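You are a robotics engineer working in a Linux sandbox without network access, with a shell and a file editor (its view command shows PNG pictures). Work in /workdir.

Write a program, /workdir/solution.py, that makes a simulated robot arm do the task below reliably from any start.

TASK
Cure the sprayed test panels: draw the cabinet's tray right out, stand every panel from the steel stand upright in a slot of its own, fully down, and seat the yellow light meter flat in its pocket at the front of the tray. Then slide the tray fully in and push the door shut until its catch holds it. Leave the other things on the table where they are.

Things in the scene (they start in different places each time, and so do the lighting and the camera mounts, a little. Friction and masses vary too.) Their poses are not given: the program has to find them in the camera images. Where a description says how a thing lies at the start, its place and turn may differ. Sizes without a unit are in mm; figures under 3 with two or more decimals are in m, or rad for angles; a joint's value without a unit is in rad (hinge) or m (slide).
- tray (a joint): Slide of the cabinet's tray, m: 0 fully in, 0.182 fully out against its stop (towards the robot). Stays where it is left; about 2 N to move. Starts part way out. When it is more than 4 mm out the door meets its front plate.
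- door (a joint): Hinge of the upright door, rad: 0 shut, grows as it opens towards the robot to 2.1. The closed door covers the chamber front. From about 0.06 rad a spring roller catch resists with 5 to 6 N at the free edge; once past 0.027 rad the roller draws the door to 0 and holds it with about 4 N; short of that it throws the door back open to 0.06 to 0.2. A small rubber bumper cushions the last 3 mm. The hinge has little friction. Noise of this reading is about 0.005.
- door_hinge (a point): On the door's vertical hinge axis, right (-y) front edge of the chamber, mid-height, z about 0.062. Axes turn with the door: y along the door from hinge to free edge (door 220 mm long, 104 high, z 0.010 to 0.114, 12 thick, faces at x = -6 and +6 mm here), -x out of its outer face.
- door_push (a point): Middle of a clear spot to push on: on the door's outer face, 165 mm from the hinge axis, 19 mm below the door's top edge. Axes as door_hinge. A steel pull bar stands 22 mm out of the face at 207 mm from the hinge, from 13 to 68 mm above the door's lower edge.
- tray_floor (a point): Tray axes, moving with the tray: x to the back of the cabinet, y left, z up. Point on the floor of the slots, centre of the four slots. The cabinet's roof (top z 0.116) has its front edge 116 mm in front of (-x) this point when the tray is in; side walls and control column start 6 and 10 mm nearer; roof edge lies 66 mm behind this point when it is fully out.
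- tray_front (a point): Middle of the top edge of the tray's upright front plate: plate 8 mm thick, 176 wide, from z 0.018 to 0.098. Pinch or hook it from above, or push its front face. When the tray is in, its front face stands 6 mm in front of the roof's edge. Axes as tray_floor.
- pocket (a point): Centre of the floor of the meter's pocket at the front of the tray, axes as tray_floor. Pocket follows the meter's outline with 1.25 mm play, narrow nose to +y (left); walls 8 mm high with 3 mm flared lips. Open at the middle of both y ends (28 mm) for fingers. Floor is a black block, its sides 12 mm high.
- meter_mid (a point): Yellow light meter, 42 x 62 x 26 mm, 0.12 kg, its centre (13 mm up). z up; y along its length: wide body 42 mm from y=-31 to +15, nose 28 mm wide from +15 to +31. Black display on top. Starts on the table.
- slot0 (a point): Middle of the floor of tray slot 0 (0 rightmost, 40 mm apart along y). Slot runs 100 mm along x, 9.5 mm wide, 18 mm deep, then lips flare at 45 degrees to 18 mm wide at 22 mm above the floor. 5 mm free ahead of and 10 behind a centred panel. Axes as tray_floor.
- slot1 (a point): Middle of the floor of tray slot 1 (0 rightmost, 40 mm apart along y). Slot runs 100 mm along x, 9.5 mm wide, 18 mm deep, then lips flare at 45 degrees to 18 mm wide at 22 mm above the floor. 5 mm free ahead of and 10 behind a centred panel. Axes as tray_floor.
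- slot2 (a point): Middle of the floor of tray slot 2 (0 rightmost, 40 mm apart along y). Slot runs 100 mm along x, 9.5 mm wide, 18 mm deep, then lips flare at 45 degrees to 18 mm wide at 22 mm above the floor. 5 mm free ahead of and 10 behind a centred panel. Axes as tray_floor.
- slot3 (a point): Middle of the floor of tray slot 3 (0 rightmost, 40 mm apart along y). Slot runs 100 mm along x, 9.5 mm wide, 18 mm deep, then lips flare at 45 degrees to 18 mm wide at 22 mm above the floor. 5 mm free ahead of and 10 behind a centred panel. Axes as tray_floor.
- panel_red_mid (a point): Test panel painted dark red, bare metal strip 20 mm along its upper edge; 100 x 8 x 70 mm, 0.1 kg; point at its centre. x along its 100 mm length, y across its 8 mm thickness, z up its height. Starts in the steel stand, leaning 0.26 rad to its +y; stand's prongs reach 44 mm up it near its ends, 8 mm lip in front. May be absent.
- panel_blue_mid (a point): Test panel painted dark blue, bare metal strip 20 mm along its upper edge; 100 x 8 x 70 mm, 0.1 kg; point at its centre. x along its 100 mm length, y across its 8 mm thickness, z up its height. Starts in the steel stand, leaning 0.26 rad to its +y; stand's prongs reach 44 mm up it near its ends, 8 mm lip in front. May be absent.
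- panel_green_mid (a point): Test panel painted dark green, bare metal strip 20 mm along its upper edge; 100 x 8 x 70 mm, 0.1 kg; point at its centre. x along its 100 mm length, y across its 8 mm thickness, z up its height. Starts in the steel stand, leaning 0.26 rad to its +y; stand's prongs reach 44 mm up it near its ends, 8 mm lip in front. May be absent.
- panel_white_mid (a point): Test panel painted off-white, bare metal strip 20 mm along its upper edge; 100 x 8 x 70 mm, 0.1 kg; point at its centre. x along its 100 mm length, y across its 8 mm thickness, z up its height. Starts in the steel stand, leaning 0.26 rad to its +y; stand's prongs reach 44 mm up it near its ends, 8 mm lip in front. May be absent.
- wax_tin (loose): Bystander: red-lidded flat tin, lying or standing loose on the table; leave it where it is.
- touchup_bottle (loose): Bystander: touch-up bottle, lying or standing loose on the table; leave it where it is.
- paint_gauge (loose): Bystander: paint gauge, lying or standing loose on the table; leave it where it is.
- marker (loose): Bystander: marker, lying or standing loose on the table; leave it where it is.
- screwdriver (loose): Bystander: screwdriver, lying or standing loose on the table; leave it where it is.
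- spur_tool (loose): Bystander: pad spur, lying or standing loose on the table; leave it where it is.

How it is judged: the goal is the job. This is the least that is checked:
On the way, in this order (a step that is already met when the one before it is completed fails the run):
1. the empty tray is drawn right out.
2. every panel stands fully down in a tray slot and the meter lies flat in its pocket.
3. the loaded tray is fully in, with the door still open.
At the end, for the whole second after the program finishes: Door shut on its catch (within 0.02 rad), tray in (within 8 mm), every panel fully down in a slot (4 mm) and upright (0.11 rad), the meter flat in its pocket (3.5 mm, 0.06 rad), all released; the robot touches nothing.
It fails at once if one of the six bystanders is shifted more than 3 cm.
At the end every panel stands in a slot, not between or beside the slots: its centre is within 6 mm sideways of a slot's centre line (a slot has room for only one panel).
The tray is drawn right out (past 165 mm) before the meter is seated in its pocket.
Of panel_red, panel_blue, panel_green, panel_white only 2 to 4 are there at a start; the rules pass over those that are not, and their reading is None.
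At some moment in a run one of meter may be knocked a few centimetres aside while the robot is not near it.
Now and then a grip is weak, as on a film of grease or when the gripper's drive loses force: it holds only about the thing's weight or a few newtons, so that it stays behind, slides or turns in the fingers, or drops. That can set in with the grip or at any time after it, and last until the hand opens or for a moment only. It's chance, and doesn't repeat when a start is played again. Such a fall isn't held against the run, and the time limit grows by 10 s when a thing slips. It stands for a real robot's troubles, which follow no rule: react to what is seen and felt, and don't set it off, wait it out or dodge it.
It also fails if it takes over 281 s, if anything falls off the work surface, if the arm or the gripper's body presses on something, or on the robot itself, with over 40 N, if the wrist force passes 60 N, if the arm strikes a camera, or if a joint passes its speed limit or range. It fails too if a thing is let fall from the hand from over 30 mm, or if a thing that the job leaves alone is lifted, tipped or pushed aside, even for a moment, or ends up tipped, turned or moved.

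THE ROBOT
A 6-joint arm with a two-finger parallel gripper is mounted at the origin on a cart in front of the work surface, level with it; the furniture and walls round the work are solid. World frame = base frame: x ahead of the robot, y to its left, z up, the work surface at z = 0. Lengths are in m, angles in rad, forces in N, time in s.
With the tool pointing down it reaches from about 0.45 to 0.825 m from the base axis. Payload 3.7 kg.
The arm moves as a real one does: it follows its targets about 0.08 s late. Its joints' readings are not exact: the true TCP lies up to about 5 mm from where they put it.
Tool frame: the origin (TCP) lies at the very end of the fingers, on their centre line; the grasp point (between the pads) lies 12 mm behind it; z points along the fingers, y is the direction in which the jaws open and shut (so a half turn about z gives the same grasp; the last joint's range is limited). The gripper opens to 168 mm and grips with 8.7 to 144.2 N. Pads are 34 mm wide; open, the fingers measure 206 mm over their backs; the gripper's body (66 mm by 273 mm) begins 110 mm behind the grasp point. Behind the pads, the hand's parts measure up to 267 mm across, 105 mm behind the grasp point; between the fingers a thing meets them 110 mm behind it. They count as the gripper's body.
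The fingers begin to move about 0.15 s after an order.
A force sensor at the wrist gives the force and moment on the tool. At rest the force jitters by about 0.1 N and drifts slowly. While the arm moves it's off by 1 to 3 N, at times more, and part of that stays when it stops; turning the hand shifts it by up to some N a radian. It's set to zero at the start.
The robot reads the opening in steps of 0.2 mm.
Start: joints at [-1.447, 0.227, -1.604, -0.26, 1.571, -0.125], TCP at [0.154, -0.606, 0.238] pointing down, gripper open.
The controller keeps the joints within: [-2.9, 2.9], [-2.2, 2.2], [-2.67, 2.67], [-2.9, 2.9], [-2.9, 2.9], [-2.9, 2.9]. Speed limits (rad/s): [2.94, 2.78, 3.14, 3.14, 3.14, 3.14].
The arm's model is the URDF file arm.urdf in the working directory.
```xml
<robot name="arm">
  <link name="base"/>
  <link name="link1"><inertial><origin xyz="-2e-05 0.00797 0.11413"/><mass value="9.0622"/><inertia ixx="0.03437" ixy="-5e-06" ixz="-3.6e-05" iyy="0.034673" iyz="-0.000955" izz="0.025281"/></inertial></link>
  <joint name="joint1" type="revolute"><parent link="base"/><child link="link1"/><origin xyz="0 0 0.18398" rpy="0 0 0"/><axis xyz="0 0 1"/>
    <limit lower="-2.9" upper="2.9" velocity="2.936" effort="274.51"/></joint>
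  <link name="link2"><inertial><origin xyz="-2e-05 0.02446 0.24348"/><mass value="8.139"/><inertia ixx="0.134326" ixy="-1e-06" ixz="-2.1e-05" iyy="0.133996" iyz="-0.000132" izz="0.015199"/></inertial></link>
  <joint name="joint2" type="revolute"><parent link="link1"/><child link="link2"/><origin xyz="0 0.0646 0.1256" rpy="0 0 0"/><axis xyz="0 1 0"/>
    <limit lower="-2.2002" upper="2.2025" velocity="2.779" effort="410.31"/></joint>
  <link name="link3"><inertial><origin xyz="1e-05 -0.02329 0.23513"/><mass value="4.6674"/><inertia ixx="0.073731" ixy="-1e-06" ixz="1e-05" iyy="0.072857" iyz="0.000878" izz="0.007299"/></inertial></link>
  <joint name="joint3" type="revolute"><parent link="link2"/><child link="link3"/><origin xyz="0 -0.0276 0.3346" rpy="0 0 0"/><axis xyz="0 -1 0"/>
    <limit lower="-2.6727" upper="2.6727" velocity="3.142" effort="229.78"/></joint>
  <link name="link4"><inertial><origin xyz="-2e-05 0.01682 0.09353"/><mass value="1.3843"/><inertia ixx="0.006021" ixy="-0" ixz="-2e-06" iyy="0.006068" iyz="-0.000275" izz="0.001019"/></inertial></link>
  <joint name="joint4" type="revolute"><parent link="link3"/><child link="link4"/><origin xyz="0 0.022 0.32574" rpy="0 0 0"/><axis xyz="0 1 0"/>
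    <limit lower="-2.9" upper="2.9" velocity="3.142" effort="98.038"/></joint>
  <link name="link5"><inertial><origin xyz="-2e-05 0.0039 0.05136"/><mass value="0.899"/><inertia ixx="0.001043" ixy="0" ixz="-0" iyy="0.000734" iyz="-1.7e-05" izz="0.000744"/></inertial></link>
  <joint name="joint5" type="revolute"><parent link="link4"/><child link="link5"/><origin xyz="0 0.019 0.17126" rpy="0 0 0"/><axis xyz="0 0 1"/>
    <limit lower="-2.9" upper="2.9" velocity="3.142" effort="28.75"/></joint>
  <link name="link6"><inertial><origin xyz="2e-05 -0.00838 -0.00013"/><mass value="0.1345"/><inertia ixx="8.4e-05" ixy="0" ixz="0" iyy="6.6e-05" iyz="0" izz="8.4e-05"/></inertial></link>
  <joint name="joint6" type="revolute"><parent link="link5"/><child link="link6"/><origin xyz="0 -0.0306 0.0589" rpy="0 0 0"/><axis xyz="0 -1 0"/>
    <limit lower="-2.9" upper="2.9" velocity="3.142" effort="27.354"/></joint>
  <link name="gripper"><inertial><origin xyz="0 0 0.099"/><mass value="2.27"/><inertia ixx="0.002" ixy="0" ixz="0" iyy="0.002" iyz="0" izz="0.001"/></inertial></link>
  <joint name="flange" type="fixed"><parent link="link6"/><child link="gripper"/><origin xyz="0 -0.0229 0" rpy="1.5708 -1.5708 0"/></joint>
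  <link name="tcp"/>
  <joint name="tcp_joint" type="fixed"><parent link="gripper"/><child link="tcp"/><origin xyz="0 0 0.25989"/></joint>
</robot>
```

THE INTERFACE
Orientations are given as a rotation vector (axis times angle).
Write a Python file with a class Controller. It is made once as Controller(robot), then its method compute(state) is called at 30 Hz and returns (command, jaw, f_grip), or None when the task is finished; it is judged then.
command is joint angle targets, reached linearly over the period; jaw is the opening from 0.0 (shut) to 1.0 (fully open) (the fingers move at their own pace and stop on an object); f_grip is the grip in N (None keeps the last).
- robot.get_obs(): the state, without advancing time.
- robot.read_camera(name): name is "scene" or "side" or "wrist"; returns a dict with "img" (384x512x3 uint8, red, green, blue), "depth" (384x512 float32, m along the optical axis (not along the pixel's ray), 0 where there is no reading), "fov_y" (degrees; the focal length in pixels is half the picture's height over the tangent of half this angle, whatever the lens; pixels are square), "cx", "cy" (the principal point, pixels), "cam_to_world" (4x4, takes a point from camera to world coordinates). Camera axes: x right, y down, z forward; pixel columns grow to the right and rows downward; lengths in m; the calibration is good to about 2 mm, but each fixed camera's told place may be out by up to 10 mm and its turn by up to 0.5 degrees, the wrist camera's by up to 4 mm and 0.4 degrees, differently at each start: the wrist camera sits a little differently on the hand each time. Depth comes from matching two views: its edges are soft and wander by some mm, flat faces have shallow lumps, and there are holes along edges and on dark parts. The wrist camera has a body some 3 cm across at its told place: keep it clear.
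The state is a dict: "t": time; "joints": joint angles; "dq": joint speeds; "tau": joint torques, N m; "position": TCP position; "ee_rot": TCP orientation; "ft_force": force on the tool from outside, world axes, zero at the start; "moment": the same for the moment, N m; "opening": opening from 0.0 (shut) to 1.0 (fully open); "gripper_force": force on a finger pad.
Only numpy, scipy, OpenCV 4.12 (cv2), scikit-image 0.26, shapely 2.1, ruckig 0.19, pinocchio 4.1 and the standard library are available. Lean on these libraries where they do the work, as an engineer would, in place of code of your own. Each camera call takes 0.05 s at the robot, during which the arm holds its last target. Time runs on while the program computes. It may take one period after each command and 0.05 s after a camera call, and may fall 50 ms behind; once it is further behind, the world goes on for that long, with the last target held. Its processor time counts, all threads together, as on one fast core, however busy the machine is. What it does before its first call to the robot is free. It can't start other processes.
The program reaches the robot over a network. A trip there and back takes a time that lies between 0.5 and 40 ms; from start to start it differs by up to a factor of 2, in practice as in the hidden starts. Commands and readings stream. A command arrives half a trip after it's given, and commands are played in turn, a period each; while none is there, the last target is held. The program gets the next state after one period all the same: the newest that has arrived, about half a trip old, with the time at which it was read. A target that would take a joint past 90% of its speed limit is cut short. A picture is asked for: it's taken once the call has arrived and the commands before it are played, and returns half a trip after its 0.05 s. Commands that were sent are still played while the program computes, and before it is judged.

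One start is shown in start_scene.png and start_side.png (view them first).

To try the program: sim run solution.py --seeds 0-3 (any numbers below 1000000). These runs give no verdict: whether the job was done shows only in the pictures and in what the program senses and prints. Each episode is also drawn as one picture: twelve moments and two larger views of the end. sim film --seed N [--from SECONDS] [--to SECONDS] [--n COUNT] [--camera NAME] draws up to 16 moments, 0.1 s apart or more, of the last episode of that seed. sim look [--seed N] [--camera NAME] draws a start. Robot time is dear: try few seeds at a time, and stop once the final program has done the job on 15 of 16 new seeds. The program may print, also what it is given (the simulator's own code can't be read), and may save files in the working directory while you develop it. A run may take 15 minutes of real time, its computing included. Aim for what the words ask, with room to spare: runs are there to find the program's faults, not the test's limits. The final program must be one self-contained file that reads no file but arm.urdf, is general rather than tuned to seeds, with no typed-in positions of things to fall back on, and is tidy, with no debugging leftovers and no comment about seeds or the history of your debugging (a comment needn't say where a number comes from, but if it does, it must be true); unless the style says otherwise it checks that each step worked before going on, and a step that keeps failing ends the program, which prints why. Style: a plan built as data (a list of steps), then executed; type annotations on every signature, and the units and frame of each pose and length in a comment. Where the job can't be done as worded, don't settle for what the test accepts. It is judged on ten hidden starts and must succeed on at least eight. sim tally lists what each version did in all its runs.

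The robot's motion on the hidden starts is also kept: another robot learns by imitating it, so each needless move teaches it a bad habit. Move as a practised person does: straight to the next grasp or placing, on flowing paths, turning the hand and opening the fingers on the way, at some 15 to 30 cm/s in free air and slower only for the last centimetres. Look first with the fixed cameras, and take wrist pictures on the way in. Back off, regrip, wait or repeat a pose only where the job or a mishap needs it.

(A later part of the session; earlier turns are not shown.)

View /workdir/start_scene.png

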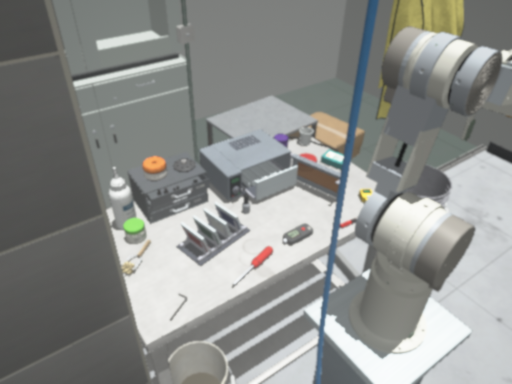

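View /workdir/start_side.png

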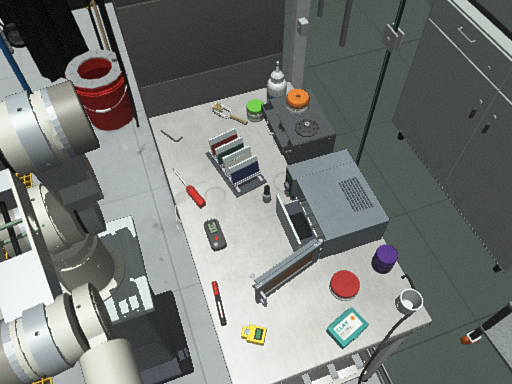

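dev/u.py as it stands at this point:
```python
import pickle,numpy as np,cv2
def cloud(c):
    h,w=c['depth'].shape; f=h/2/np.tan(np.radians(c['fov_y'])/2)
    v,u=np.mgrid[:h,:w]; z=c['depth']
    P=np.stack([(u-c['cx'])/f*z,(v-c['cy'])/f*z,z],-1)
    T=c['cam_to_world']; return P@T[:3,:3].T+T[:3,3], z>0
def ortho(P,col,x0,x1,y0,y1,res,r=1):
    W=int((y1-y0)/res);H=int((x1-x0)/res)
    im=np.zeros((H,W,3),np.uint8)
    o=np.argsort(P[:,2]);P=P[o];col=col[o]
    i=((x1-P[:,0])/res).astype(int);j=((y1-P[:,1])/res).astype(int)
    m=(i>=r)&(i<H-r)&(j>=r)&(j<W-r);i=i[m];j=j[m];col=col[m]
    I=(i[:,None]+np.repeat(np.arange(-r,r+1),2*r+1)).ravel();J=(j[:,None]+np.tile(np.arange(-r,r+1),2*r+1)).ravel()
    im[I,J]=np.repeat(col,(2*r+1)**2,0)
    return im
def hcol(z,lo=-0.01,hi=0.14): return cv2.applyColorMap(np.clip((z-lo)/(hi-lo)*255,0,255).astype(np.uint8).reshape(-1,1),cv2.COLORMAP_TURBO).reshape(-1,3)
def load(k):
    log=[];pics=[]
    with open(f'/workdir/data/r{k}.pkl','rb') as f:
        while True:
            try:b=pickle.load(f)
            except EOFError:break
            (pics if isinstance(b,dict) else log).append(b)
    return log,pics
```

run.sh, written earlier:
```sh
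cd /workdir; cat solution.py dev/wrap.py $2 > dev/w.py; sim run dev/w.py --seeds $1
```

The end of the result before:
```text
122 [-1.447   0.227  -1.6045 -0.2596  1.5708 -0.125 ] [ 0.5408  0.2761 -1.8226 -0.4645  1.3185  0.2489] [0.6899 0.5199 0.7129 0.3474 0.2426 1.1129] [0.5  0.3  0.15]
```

```bash
cd /workdir; bash dev/run.sh 0
```

```text
seed 0: stopped at 39.67 s: the force at the wrist passed 60 N (39.67 s, 0.52 s of it while the program computed)
  peaks (forces smoothed over 0.04 s; joint_speed as a share of its limit): {'wrist_N': 62.28, 'joint_speed': 0.47}
  printed:
    rec 27194
      0.3 s  survey the table: done
        pinch 11 0.0079 10.0 [-0.8  0.7 -1.4]
        stop False [ 0.001  -0.0013  0.0011]
      7.1 s  draw the tray out: done
        panels [(array([0.5079, 0.2263, 0.0919]), 0.335, np.float64(-0.26)), (array([0.4675, 0.3533, 0.0916]), 0.317, np.float64(-0.26))]
      9.1 s  look into the stand: done
        pinch 11 0.0081 10.0 [-1.2  1.5 -1. ]
        held [ 0.5013 -0.      0.0192  0.      0.      0.0115] [-0.0011  0.0004  0.    ] [ 0.5763 -0.0576  0.0013] 0.0062
        insert False [-1.9 -2.5 -0. ]
        seated 3 775 0.0003 0.014
     14.6 s  load a panel into slot 3: done
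        pinch 11 0.0081 10.0 [-1.1  1.6 -2.4]
        held [ 0.4991  0.      0.02    0.     -0.      0.0106] [-0.0011  0.0007  0.    ] [ 0.5763 -0.0578  0.0011] 0.0083
        insert False [-1.3 -1.6 -1.1]
        seated 2 755 -0.0002 0.0
     21.6 s  load a panel into slot 2: done
        meter far [ 0.4582 -0.3514  0.026 ] 3.119
        meter near [ 0.4657 -0.3521  0.0276] 3.125
        pinch 12 0.0621 10.0 [ 0.9 -1.2  0.4]
        held [ 0.5014 -0.      0.0104  0.      0.      0.0077] [-0.0013  0.0001 -0.0004]
        insert True [-2.7  0.6 14.5] door 1.8860518745940749
        meter seated 1504 0.0003 [ 0.003 -0.035]
        seated 3 1135 0.0 0.0
        seated 2 1228 0.0 0.0
     30.2 s  seat the meter: done
        stop True [-0.0015 -0.0001  0.0009]
     33.3 s  slide the tray in: done
        door True
        door 0.07588604345206054
     38.4 s  shut the door: the catch did not take the door
seed 0 drawn, picture: /workdir/pics/film_12_0.png
1 run
```

```bash
cd /workdir; cat > dev/lg.py <<'E'
import sys;sys.path.insert(0,'dev')
from u import *
np.set_printoptions(precision=1,suppress=True,linewidth=200)
log,pics=load(sys.argv[1]);a,b=map(float,sys.argv[2:4]);n=int(sys.argv[4]) if len(sys.argv)>4 else 1
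for st,out,g in log[::n]:
    if a<=st['t']<=b: print(f"{st['t']:.2f}",g[:3]*1e3,st['position']*1e3,st['ft_force'],round(st['opening']*168,1),round(st['gripper_force'],1))
E
python dev/lg.py 27194 5.0 7.1 2; echo;python dev/lg.py 27194 29.2 30.2;echo; python dev/lg.py 27194 32.4 33.5;echo; python dev/lg.py 27194 35 40; sim film --seed 0 --from 33 --to 39.6 --n 16 --camera side
```

View /workdir/pics/film_12_0.png

```text
5.01 [477.1 -59.7  80.8] [522.6 -59.9  82. ] [ 3.1 -3.4  1. ] 7.9 10.0
5.08 [466.4 -59.8  80.8] [511.8 -60.   81.9] [ 2.7 -3.7  0.2] 7.9 10.0
5.14 [461.  -59.9  80.8] [501.  -60.2  81.9] [ 1.7 -4.  -0. ] 7.9 10.0
5.21 [461.  -59.9  80.8] [490.3 -60.4  81.9] [ 2.9 -4.6  0.9] 7.9 10.0
5.28 [461.  -59.9  80.8] [479.8 -60.6  81.9] [ 1.9 -4.8 -0.3] 7.9 10.0
5.34 [461.  -59.9  80.8] [470.5 -60.7  81.9] [ 0.7 -4.5 -4.4] 7.9 10.0
5.41 [460.8 -59.9  80.8] [463.9 -60.8  81.9] [ -0.5  -4.6 -10.2] 8.1 10.0
5.47 [460.3 -59.9  80.8] [461.1 -60.9  81.9] [ 0.3 -4.6 -9.4] 8.1 10.0
5.54 [459.9 -59.9  80.8] [460.9 -60.9  81.9] [-1.6 -2.8  0.8] 8.1 10.0
5.61 [459.4 -59.9  80.8] [461.4 -60.9  81.8] [-1.5 -2.6 10.3] 7.9 10.0
5.67 [458.9 -59.9  80.8] [461.7 -60.9  81.8] [-1.3 -2.5 12.8] 7.9 10.0
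5.74 [458.5 -59.9  80.8] [461.7 -60.9  81.8] [-1.3 -2.5 11.5] 7.9 10.0
5.81 [458.  -59.9  80.8] [461.7 -60.9  81.8] [ 2.6 -4.5  6.2] 7.9 10.0
5.88 [457.6 -59.9  80.8] [461.3 -60.9  81.8] [ 2.5 -6.6  6.3] 7.9 10.0
5.94 [457.1 -59.9  80.8] [460.8 -60.9  81.8] [ 2.5 -6.5  6. ] 7.9 10.0
6.01 [456.6 -59.9  80.8] [460.4 -60.9  81.8] [ 2.3 -6.4  5.9] 7.9 10.0
6.08 [456.2 -59.9  80.8] [459.9 -60.9  81.8] [ 2.3 -6.5  5.9] 7.9 10.0
6.14 [455.7 -59.9  80.8] [459.4 -60.9  81.8] [ 2.3 -6.5  5.8] 7.9 10.0
6.21 [455.2 -59.9  80.8] [459.  -60.9  81.8] [ 2.3 -6.6  5.8] 7.9 10.0
6.28 [455.  -59.9  80.8] [458.5 -60.9  81.8] [ 2.2 -6.6  5.8] 7.9 10.0
6.34 [455.  -59.9  80.8] [458.  -60.9  81.8] [ 2.4 -6.6  5.7] 7.9 10.0
6.41 [455.  -59.9  80.8] [457.6 -60.9  81.8] [ 2.4 -6.6  5.6] 7.9 10.0
6.47 [455.  -59.9  80.8] [457.2 -60.9  81.8] [ 2.2 -6.4  5.6] 7.9 10.0
6.54 [455.  -59.9  80.8] [456.9 -60.9  81.8] [ 2.2 -6.7  5.3] 7.9 10.0
6.61 [455.  -59.9  80.8] [456.8 -60.9  81.8] [ 2.4 -6.6  5. ] 7.9 10.0
6.67 [455.  -59.9  80.8] [456.8 -60.9  81.8] [ 3.6 -6.6  3.9] 7.9 10.0
6.74 [455.  -59.9  80.8] [456.7 -60.9  81.8] [ 3.6 -6.6  3.8] 7.9 10.0
6.81 [455.  -59.9  80.8] [456.7 -60.9  81.8] [ 3.7 -6.8  3.8] 7.9 10.0
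6.88 [455.  -59.9  80.8] [456.8 -60.9  81.8] [ 3.6 -6.7  3.8] 7.9 10.0
6.94 [455.  -59.9  80.8] [456.6 -60.3  81.6] [0.7 0.4 1.1] 10.6 0.0
7.01 [455.  -59.9  80.8] [456.  -59.8  81. ] [-0. -0. -0.] 18.0 0.0

29.21 [490.7 -58.4  60.8] [491.3 -58.7  80.7] [-0.8 -1.2 -2.1] 61.9 10.0
29.24 [490.7 -58.4  59.8] [490.9 -58.6  75.7] [-0.9 -1.  -2.7] 61.9 10.0
29.27 [490.7 -58.4  58.8] [490.4 -58.5  71.3] [-1.1 -0.4 -2.6] 61.9 10.0
29.31 [490.7 -58.4  57.8] [490.  -58.3  67.5] [-1.6 -0.4 -2.6] 61.9 10.0
29.34 [490.7 -58.4  56.8] [489.7 -58.2  64.6] [-1.   0.1 -2.8] 61.9 10.0
29.38 [490.7 -58.4  55.8] [489.8 -58.2  62.8] [ 1.3 -0.1  5.6] 61.9 10.0
29.41 [490.7 -58.4  54.8] [490.5 -58.3  62. ] [ 0.7 -0.2  3. ] 61.9 10.0
29.44 [490.7 -58.4  53.8] [491.  -58.4  61.6] [0.3 0.1 1.6] 61.9 10.0
29.48 [490.7 -58.4  52.8] [491.4 -58.5  61.3] [0.1 0.1 1. ] 61.9 10.0
29.51 [490.7 -58.4  51.8] [491.7 -58.6  61. ] [-0.9  0.5  2.1] 61.9 10.0
29.54 [490.7 -58.4  50.8] [491.8 -58.6  60.5] [-0.9  0.  -0.9] 61.9 10.0
29.57 [490.7 -58.4  50.8] [491.8 -58.6  59.7] [-1.1 -0.3 -1. ] 61.9 10.0
29.61 [490.7 -58.4  50.8] [491.7 -58.6  58.8] [-0.3  0.2 -1.1] 61.9 10.0
29.64 [490.7 -58.4  50.8] [491.7 -58.6  57.8] [ 0.5 -0.1 -0.9] 61.9 10.0
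29.68 [490.7 -58.4  50.8] [491.7 -58.6  56.7] [ 1.  -0.2 -0.4] 61.9 10.0
29.71 [490.7 -58.4  50.8] [491.7 -58.6  55.5] [ 2.3 -0.1 -0.2] 61.9 10.0
29.74 [490.7 -58.4  50.8] [491.7 -58.6  54.5] [3.4 0.2 0.4] 61.9 10.0
29.77 [490.7 -58.4  50.8] [491.6 -58.6  53.5] [1.2 1.2 5.4] 61.9 10.0
29.81 [491.7 -58.6  52.8] [491.7 -58.6  52.8] [-2.7  0.6 14.5] 61.9 10.0
29.84 [491.7 -58.6  52.8] [491.8 -58.6  52.3] [-2.5  1.7 14.4] 61.9 10.0
29.88 [491.7 -58.6  52.8] [491.9 -58.6  52.1] [-0.7  1.1 13.7] 61.9 10.0
29.91 [491.7 -58.6  52.8] [491.9 -58.6  52.2] [1.7 0.4 2.2] 61.9 10.0
29.94 [491.7 -58.6  52.8] [491.8 -58.6  52.3] [ 1.6 -0.3 -2.2] 61.9 10.0
29.98 [491.7 -58.6  52.8] [491.7 -58.6  52.4] [-0.3  0.2  0.3] 62.1 0.0
30.01 [491.7 -58.6  52.8] [491.7 -58.6  52.4] [-0.9 -0.2  0.3] 64.3 0.0
30.04 [491.7 -58.6  52.8] [491.7 -58.6  52.5] [-0.9 -0.3  0.3] 68.2 0.0
30.07 [491.7 -58.6  52.8] [491.7 -58.6  52.5] [-0.8 -0.2  0.3] 72.7 0.0
30.11 [491.7 -58.6  52.8] [491.6 -58.6  52.5] [-0.8 -0.4  0.1] 76.5 0.0
30.14 [491.7 -58.6  63.5] [491.6 -58.6  52.5] [-0.8 -0.2  0.2] 78.3 0.0

32.40 [605.7 -57.5  83.1] [562.3 -57.9  84.4] [-3.3  1.7  0.1] 0.4 1.2
32.43 [611.  -57.5  83.1] [567.6 -57.9  84.5] [-3.7  0.9  0.2] 0.4 1.2
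32.47 [616.3 -57.5  83.1] [572.9 -57.8  84.5] [-3.8  1.7  0.6] 0.4 1.2
32.50 [616.3 -57.5  83.1] [578.2 -57.8  84.5] [-3.1  2.4  0.3] 0.4 1.2
32.53 [616.3 -57.5  83.1] [583.5 -57.7  84.5] [-3.3  1.7 -0.2] 0.4 1.2
32.57 [616.3 -57.5  83.1] [588.8 -57.7  84.5] [-3.3  1.4  0. ] 0.4 1.2
32.60 [616.3 -57.5  83.1] [594.1 -57.6  84.5] [-3.1  0.9  0.3] 0.4 1.2
32.63 [616.3 -57.5  83.1] [599.2 -57.6  84.5] [-1.9  0.9  0.7] 0.4 1.1
32.67 [616.3 -57.5  83.1] [604.  -57.6  84.5] [-1.7  0.2  0.8] 0.4 1.0
32.70 [616.3 -57.5  83.1] [608.3 -57.6  84.4] [-0.4  0.3  1.8] 0.4 0.8
32.73 [616.3 -57.5  83.1] [611.8 -57.5  84.2] [-0.1 -0.1  1.4] 0.4 0.7
32.77 [616.6 -57.5  83.1] [614.4 -57.5  83.9] [ 0.4 -0.2  1.4] 0.4 0.6
32.80 [616.8 -57.5  83.1] [616.  -57.5  83.5] [-0.2 -0.4  1. ] 0.4 0.6
32.83 [617.  -57.4  83.1] [616.7 -57.4  83.2] [-1.  -0.4  0.9] 0.4 0.7
32.87 [617.3 -57.4  83.1] [616.8 -57.4  83. ] [-1.3 -0.3  0.5] 0.4 0.6
32.90 [617.5 -57.4  83.1] [616.7 -57.4  83. ] [-1.1  0.1 -0.5] 0.4 0.0
32.93 [617.7 -57.4  83.1] [616.7 -57.4  83.3] [-0.9 -0.4  0.1] 0.4 0.0
32.97 [618.  -57.4  83.1] [616.8 -57.4  83.6] [-2.3 -0.4 -1. ] 0.4 0.7
33.00 [618.2 -57.4  83.1] [616.8 -57.4  83.8] [-2.3 -0.3 -0.3] 0.4 0.7
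33.03 [618.4 -57.4  83.1] [616.8 -57.4  83.9] [-1.9 -0.4 -0.1] 0.4 0.5
33.07 [618.7 -57.4  83.1] [616.8 -57.4  83.9] [-2.2 -0.1 -0.6] 0.4 0.6
33.10 [618.9 -57.4  83.1] [616.8 -57.4  83.9] [-3.2  0.2 -1.3] 0.4 1.1
33.13 [619.1 -57.4  83.1] [616.9 -57.4  84. ] [-3.1  0.5 -1.5] 0.4 1.1
33.17 [619.3 -57.4  83.1] [617.2 -57.5  84. ] [-2.9  0.8 -0.9] 0.4 1.1
33.20 [619.6 -57.4  83.1] [617.5 -57.5  84.1] [-2.8  0.8 -0.7] 0.4 1.0
33.23 [611.8 -57.6  86. ] [617.8 -57.5  84. ] [-7.2  1.6  2.7] 0.4 3.7
33.33 [605.8 -57.6  88. ] [617.9 -57.7  83.5] [-19.6   1.4  14.1] 0.4 9.6
33.36 [605.8 -57.6  97.4] [617.9 -57.7  83.5] [-15.4   0.7   8.8] 0.4 7.6
33.39 [605.8 -57.6 106.8] [617.8 -57.6  83.6] [-3.8 -0.8 -0.7] 0.4 1.6
33.42 [605.7 -57.8 116.1] [617.6 -57.6  83.9] [-0.3 -0.1  0.3] 0.4 0.0
33.46 [604.7 -59.4 125.3] [617.2 -57.5  84.3] [ 0.4  0.2 -0.1] 0.4 0.0
33.49 [602.1 -63.7 133. ] [616.2 -57.3  84.8] [ 0.6  0.3 -0.4] 0.4 0.0

35.02 [ 462.7 -187.8   89.1] [ 475.1 -229.7   89.5] [-0.2 -2.  -0.6] 0.4 0.3
35.06 [ 461.9 -182.5   89.1] [ 473.4 -225.6   89.7] [-0.5 -2.2 -0.4] 0.4 0.3
35.09 [ 461.3 -177.2   89.1] [ 471.6 -221.1   89.8] [ 0.2 -2.4 -0.2] 0.4 0.3
35.12 [ 460.9 -172.    89.1] [ 469.9 -216.3   89.9] [-0.1 -2.3  0.2] 0.4 0.3
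35.16 [ 460.7 -166.7   89.1] [ 468.3 -211.3   90. ] [-0.1 -2.  -0.2] 0.4 0.3
35.19 [ 460.6 -161.3   89.1] [ 466.9 -206.1   90.1] [-0.8 -1.3  0.2] 0.4 0.3
35.23 [ 460.7 -156.    89.1] [ 465.6 -200.9   90.2] [-1.1 -1.3  0.2] 0.4 0.3
35.26 [ 460.9 -150.7   89.1] [ 464.5 -195.7   90.3] [-1.  -2.   0.4] 0.4 0.3
35.29 [ 461.3 -145.4   89.1] [ 463.6 -190.5   90.3] [-2.2 -1.1  0.8] 0.4 0.3
35.33 [ 461.9 -140.2   89.1] [ 462.9 -185.2   90.4] [-1.  -1.3  0.4] 0.4 0.3
35.36 [ 462.7 -134.9   89.1] [ 462.3 -179.9   90.5] [-1.1 -1.1  0.7] 0.4 0.3
35.39 [ 463.6 -129.7   89.1] [ 461.8 -174.7   90.5] [-0.8 -0.9  0. ] 0.4 0.3
35.42 [ 464.7 -124.5   89.1] [ 461.5 -169.4   90.5] [-0.8 -1.4 -0.2] 0.4 0.3
35.46 [ 466.  -119.3   89.1] [ 461.4 -164.1   90.5] [-1.5 -1.8  0.4] 0.4 0.3
35.49 [ 467.4 -114.2   89.1] [ 461.5 -158.8   90.6] [-1.2 -1.6  0.3] 0.4 0.3
35.52 [ 469.  -109.2   89.1] [ 461.7 -153.5   90.6] [-0.6 -1.2  0.8] 0.4 0.3
35.56 [ 470.7 -104.2   89.1] [ 462.1 -148.2   90.6] [-0.2 -1.6  0.4] 0.4 0.3
35.59 [472.6 -99.2  89.1] [ 462.6 -142.9   90.6] [-0.3 -1.4  0. ] 0.4 0.3
35.62 [474.7 -94.3  89.1] [ 463.3 -137.6   90.6] [-0.6 -0.8  0.7] 0.4 0.3
35.66 [476.9 -89.5  89.1] [ 464.2 -132.4   90.6] [-0.7 -0.7  0.5] 0.4 0.3
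35.69 [479.3 -84.7  89.1] [ 465.3 -127.2   90.6] [-0.3 -0.6 -0.1] 0.4 0.3
35.73 [481.8 -80.1  89.1] [ 466.5 -122.    90.7] [-0.8 -0.2 -0.1] 0.4 0.3
35.76 [484.4 -75.5  89.1] [ 467.8 -116.8   90.7] [ 0.6 -0.4  0.2] 0.4 0.3
35.79 [487.3 -71.   89.1] [ 469.1 -111.6   90.5] [-0.5  0.2 -0.3] 0.4 0.3
35.83 [490.2 -66.5  89.1] [ 470.5 -106.5   90.5] [-0.6  0.1 -0.5] 0.4 0.3
35.86 [493.3 -62.2  89.1] [ 472.3 -101.5   90.5] [-1.4  0.2 -0.2] 0.4 0.3
35.89 [496.5 -58.   89.1] [474.4 -96.6  90.6] [-1.3 -0.6  0.2] 0.4 0.3
35.92 [499.9 -53.9  89.1] [476.7 -91.8  90.8] [-1.6 -0.1  0.4] 0.4 0.3
35.96 [503.4 -49.9  89.1] [479.1 -87.   90.8] [-1.  -0.5  0.1] 0.4 0.3
35.99 [507.  -46.   89.1] [481.6 -82.3  90.9] [-0.7 -1.   0.1] 0.4 0.3
36.02 [510.7 -42.2  89.1] [484.2 -77.7  90.9] [-0.9 -1.   0.8] 0.4 0.3
36.06 [514.5 -38.6  89.1] [487.  -73.2  90.9] [-0.6  0.   1. ] 0.4 0.3
36.09 [518.3 -35.2  89.1] [489.9 -68.7  90.9] [-0.8 -0.2  0.2] 0.4 0.3
36.12 [522.2 -32.   89.1] [492.9 -64.3  90.9] [-1.3 -0.6  0.3] 0.4 0.3
36.16 [525.9 -29.1  89.1] [496.1 -60.1  90.8] [-1.6 -0.2 -0.1] 0.4 0.3
36.19 [529.6 -26.3  89.1] [499.4 -55.9  90.8] [-1.7 -0.4 -0.1] 0.4 0.3
36.23 [533.3 -23.8  89.1] [502.8 -51.9  90.8] [-1.4 -0.7 -0.3] 0.4 0.3
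36.26 [536.8 -21.4  89.1] [506.3 -48.   90.8] [-1.4 -0.2 -0.5] 0.4 0.3
36.29 [540.2 -19.3  89.1] [509.9 -44.2  90.8] [-0.9 -0.3  0.1] 0.4 0.3
36.33 [543.4 -17.3  89.1] [513.6 -40.5  90.7] [-0.3 -0.9  0.1] 0.4 0.3
36.36 [546.6 -15.6  89.1] [517.3 -37.1  90.7] [-1.6 -1.1 -0.1] 0.4 0.3
36.39 [549.7 -13.9  89.1] [521.  -33.8  90.6] [-1.   0.3  0. ] 0.4 0.3
36.42 [552.6 -12.4  89.1] [524.7 -30.7  90.6] [-1.   0.3  0.1] 0.4 0.2
36.46 [555.4 -11.   89.1] [528.4 -27.8  90.5] [-0.4 -0.5  0.1] 0.4 0.2
36.49 [558.2  -9.7  89.1] [532.  -25.2  90.4] [-0.2 -0.4  0.3] 0.4 0.2
36.52 [560.8  -8.6  89.1] [535.5 -22.7  90.4] [ 1.  -0.4  0.2] 0.4 0.2
36.56 [563.3  -7.5  89.1] [538.9 -20.5  90.3] [ 0.3 -0.2  0.3] 0.4 0.2
36.59 [565.7  -6.5  89.1] [542.2 -18.4  90.3] [-0.2  0.7  0.2] 0.4 0.2
36.62 [568.1  -5.6  89.1] [545.4 -16.5  90.2] [-0.3  0.1 -0.1] 0.4 0.2
36.66 [570.3  -4.8  89.1] [548.5 -14.8  90.2] [-0.1 -0.  -0.1] 0.4 0.2
36.69 [572.4  -4.   89.1] [551.5 -13.3  90.2] [ 0.1  0.2 -0.5] 0.4 0.2
36.73 [574.4  -3.3  89.1] [554.3 -11.8  90.2] [ 0.1 -0.1 -0.1] 0.4 0.2
36.76 [576.4  -2.7  89.1] [557.1 -10.5  90.2] [-0.4  0.1  0.3] 0.4 0.2
36.79 [578.3  -2.1  89.1] [559.8  -9.3  90.2] [-0.2  0.2 -0.2] 0.4 0.2
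36.83 [580.3  -1.5  89.1] [562.3  -8.2  90.2] [-0.  -0.   0.2] 0.4 0.2
36.86 [582.2  -0.8  89.1] [564.8  -7.2  90.2] [-0.6 -0.4  0.2] 0.4 0.2
36.89 [584.2  -0.2  89.1] [567.2  -6.3  90.2] [-0.2  0.  -0. ] 0.4 0.2
36.92 [586.1   0.4  89.1] [569.4  -5.5  90.2] [ 0.1  0.4 -0.2] 0.4 0.2
36.96 [586.6   0.5  89.1] [571.6  -4.7  90.3] [0.1 0.1 0.2] 0.4 0.2
36.99 [587.1   0.6  89.1] [573.7  -4.   90.3] [ 0.4 -0.1  0.3] 0.4 0.2
37.02 [587.6   0.7  89.1] [575.7  -3.3  90.3] [ 0.5 -0.   0.1] 0.4 0.2
37.06 [588.1   0.8  89.1] [577.7  -2.6  90.3] [ 0.1 -0.4 -0. ] 0.4 0.2
37.09 [588.6   0.9  89.1] [579.6  -2.   90.3] [ 0.3 -0.4  0.3] 0.4 0.2
37.12 [589.1   1.   89.1] [581.5  -1.5  90.3] [-0.1 -0.4  0.5] 0.4 0.2
37.16 [589.6   1.1  89.1] [583.1  -1.   90.3] [0.1 0.1 0.5] 0.4 0.2
37.19 [590.1   1.2  89.1] [584.5  -0.5  90.3] [ 0.5 -0.2  0.4] 0.4 0.1
37.23 [590.6   1.3  89.1] [585.7  -0.2  90.2] [ 0.4 -0.3  0.6] 0.4 0.1
37.26 [591.1   1.4  89.1] [586.7   0.1  90. ] [0.3 0.1 0.8] 0.4 0.1
37.29 [591.6   1.5  89.1] [587.4   0.4  89.9] [0.3 0.1 0.2] 0.4 0.1
37.33 [592.1   1.6  89.1] [588.    0.6  89.8] [0.3 0.  0.3] 0.4 0.1
37.36 [592.6   1.7  89.1] [588.5   0.7  89.7] [0.2 0.2 0.5] 0.4 0.1
37.39 [593.1   1.8  89.1] [588.9   0.8  89.6] [-2.7  0.   1.8] 0.4 1.5
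37.42 [593.6   1.9  89.1] [589.2   0.9  89.6] [-8.7  0.7  6.5] 0.4 4.6
37.46 [594.1   2.1  89.1] [589.6   1.   89.5] [-15.2   0.7  11.8] 0.4 7.9
37.49 [587.    1.3  93.9] [589.9   1.1  89.4] [-19.6   0.9  15.9] 0.4 9.9
37.52 [584.1   1.5  98.3] [590.3   1.2  89.4] [-16.1   0.3  11.9] 0.4 8.3
37.56 [581.2   1.7 102.8] [590.5   1.3  89.4] [-6.7 -0.3  6.6] 0.4 4.0
37.59 [578.3   1.9 107.3] [590.4   1.3  89.5] [-0.2 -0.6 -0.2] 0.4 0.4
37.62 [575.4   2.1 111.8] [590.2   1.3  89.7] [ 0.3 -0.4 -0.2] 0.4 0.0
37.66 [572.4   2.3 116.2] [589.7   1.4  90. ] [ 0.1 -0.5 -0.4] 0.4 0.3
37.69 [569.5   2.5 120.7] [588.7   1.5  90.5] [ 1.  -0.2 -1.1] 0.4 0.0
37.73 [566.6   2.7 125.2] [587.3   1.7  91.5] [ 1.4 -0.3 -1.3] 0.4 0.0
37.76 [563.7   2.9 129.7] [585.4   1.9  93.1] [ 1.1 -0.1 -1.8] 0.4 0.0
37.79 [560.8   3.1 134.1] [583.1   2.1  95.6] [ 0.6  0.1 -1.7] 0.4 0.0
37.83 [560.8   3.1 134.1] [580.6   2.3  99.1] [ 0.3  0.4 -1.7] 0.4 0.0
37.86 [560.8   3.1 134.1] [578.1   2.5 103.4] [-0.1 -0.  -0.9] 0.4 0.0
37.89 [560.8   3.1 134.1] [575.5   2.6 108.2] [ 0.1 -0.1  0. ] 0.4 0.0
37.92 [560.8   3.1 134.1] [573.1   2.7 113.5] [ 0.2 -0.5  0.1] 0.4 0.0
37.96 [560.8   3.1 134.1] [570.8   2.9 118.8] [ 0.4 -0.1  1.1] 0.4 0.0
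37.99 [560.8   3.1 134.1] [568.7   3.  123.9] [-0.1  0.4  0.9] 0.4 0.0
38.02 [560.8   3.1 134.1] [566.9   3.1 128.5] [-1.2  0.6  1.9] 0.4 0.0
38.06 [560.8   3.1 134.1] [565.5   3.1 132.4] [-0.8  0.4  1.9] 0.4 0.0
38.09 [560.8   3.1 134.1] [564.5   3.2 135.5] [-0.5  0.1  3.2] 0.4 0.0
38.12 [560.8   3.1 134.1] [563.8   3.2 137.4] [-0.7 -0.2  3.2] 0.4 0.0
38.16 [560.8   3.1 134.1] [563.2   3.2 138.2] [-0.4  0.1  2.5] 0.4 0.0
38.19 [560.8   3.1 134.1] [562.7   3.2 137.9] [ 0.3 -0.   1.8] 0.4 0.0
38.23 [560.8   3.1 134.1] [562.1   3.2 137. ] [-0.2  0.   1.2] 0.4 0.0
38.26 [560.8   3.1 134.1] [561.6   3.2 135.8] [-0.   0.3  0.4] 0.4 0.0
38.29 [560.8   9.1 136.1] [561.1   3.2 134.6] [ 0.   0.5 -0.3] 0.4 0.0
38.47 [560.7  15.1 138.1] [560.2   3.2 132.2] [0.3 0.1 0.4] 0.4 0.0
38.50 [564.3   9.3 138.7] [560.2   3.2 132.2] [0.4 0.1 0.3] 0.4 0.0
38.53 [567.9   3.5 138.8] [560.2   3.2 132.3] [0.2 0.2 0.1] 0.4 0.0
38.57 [571.   -1.4 133.3] [560.2   3.2 132.4] [ 0.5 -0.3  0.4] 0.4 0.0
38.60 [572.1  -3.2 124.7] [560.    3.4 132.5] [ 0.2 -0.6  0.1] 0.4 0.0
38.63 [572.4  -3.7 115.8] [559.9   4.  132.7] [-0.7 -0.3 -0.7] 0.4 0.0
38.67 [572.4  -3.7 106.9] [560.1   4.8 133.3] [-1.   0.2 -1.1] 0.4 0.0
38.70 [572.4  -3.7  98. ] [561.    5.5 134.2] [-0.5  0.7 -0.8] 0.4 0.0
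38.73 [572.4  -3.7  89.1] [562.6   5.9 135.2] [-0.3  1.9  1.9] 0.4 0.0
38.77 [574.3  -3.2  89.1] [564.6   5.7 135.7] [-0.2  1.   2.2] 0.4 0.0
38.80 [576.2  -2.7  89.1] [567.1   4.8 135. ] [0.5 1.6 3.8] 0.4 0.0
38.83 [578.1  -2.2  89.1] [569.7   3.4 132.8] [0.1 1.7 4.9] 0.4 0.0
38.87 [580.   -1.6  89.1] [572.    1.5 128.8] [0.3 0.7 3.9] 0.4 0.0
38.90 [581.9  -1.1  89.1] [573.8  -0.4 123.1] [ 1.  -1.   3.9] 0.4 0.0
38.93 [583.7  -0.6  89.1] [574.8  -2.  116. ] [ 1.6 -0.9  2.2] 0.4 0.0
38.97 [585.5  -0.1  89.1] [574.8  -2.9 108. ] [ 1.2 -0.6  0. ] 0.4 0.0
39.00 [587.2   0.3  89.1] [574.3  -3.3 100.3] [ 0.2 -0.8 -1.9] 0.4 0.0
39.03 [588.8   0.7  89.1] [573.8  -3.2  93.8] [-0.2 -0.2 -4.2] 0.4 0.0
39.07 [590.4   1.1  89.1] [573.8  -2.9  88.9] [-0.9  0.3 -3.3] 0.4 0.0
39.10 [591.9   1.5  89.1] [574.3  -2.5  85.8] [-1.2  0.3 -3.9] 0.4 0.0
39.13 [593.3   1.8  89.1] [575.7  -2.   84.6] [-1.2  0.1 -3.4] 0.4 0.0
39.17 [594.6   2.1  89.1] [578.   -1.5  84.8] [-1.3  0.7 -2.4] 0.4 0.0
39.20 [595.9   2.4  89.1] [580.8  -1.   86. ] [-0.4  0.5 -0.7] 0.4 0.0
39.23 [597.1   2.7  89.1] [583.6  -0.6  87.4] [0.  0.8 0.4] 0.4 0.0
39.27 [598.2   2.9  89.1] [586.   -0.1  88.5] [0.5 0.4 0.3] 0.4 0.0
39.30 [599.3   3.1  89.1] [588.1   0.3  89.3] [0.4 0.2 0.9] 0.4 0.0
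39.33 [600.4   3.3  89.1] [589.5   0.7  89.4] [-16.7  -0.2   3.7] 0.4 8.6
39.37 [601.6   3.4  89.1] [590.4   1.   89.1] [-15.6  -0.5  12.1] 0.4 7.9
39.40 [602.7   3.6  89.1] [591.8   1.3  89.1] [-11.8  -1.5   7.9] 0.4 6.1
39.43 [603.8   3.8  89.1] [593.2   1.6  89.1] [-8.7 -1.3  4.3] 0.4 4.5
39.47 [603.4   3.8  89.1] [594.6   1.9  89.1] [-6.3 -0.6  2.6] 0.4 3.0
39.50 [602.2   3.6  89.1] [595.9   2.1  89.2] [-3.6 -0.6  0.8] 0.4 1.7
39.53 [600.9   3.4  89.1] [597.3   2.3  89.2] [-1.7 -0.4 -0.3] 0.4 1.0
39.57 [599.5   3.2  89.1] [598.5   2.5  89.3] [-0.7 -0.1 -0.5] 0.4 0.4
39.60 [598.1   3.   89.1] [599.4   2.7  89.1] [-29.5   0.6  17.3] 0.4 15.6
39.63 [596.6   2.7  89.1] [599.7   2.9  88.7] [-50.9   1.9  42.8] 0.4 26.4
picture: /workdir/pics/part_1_0.png
```

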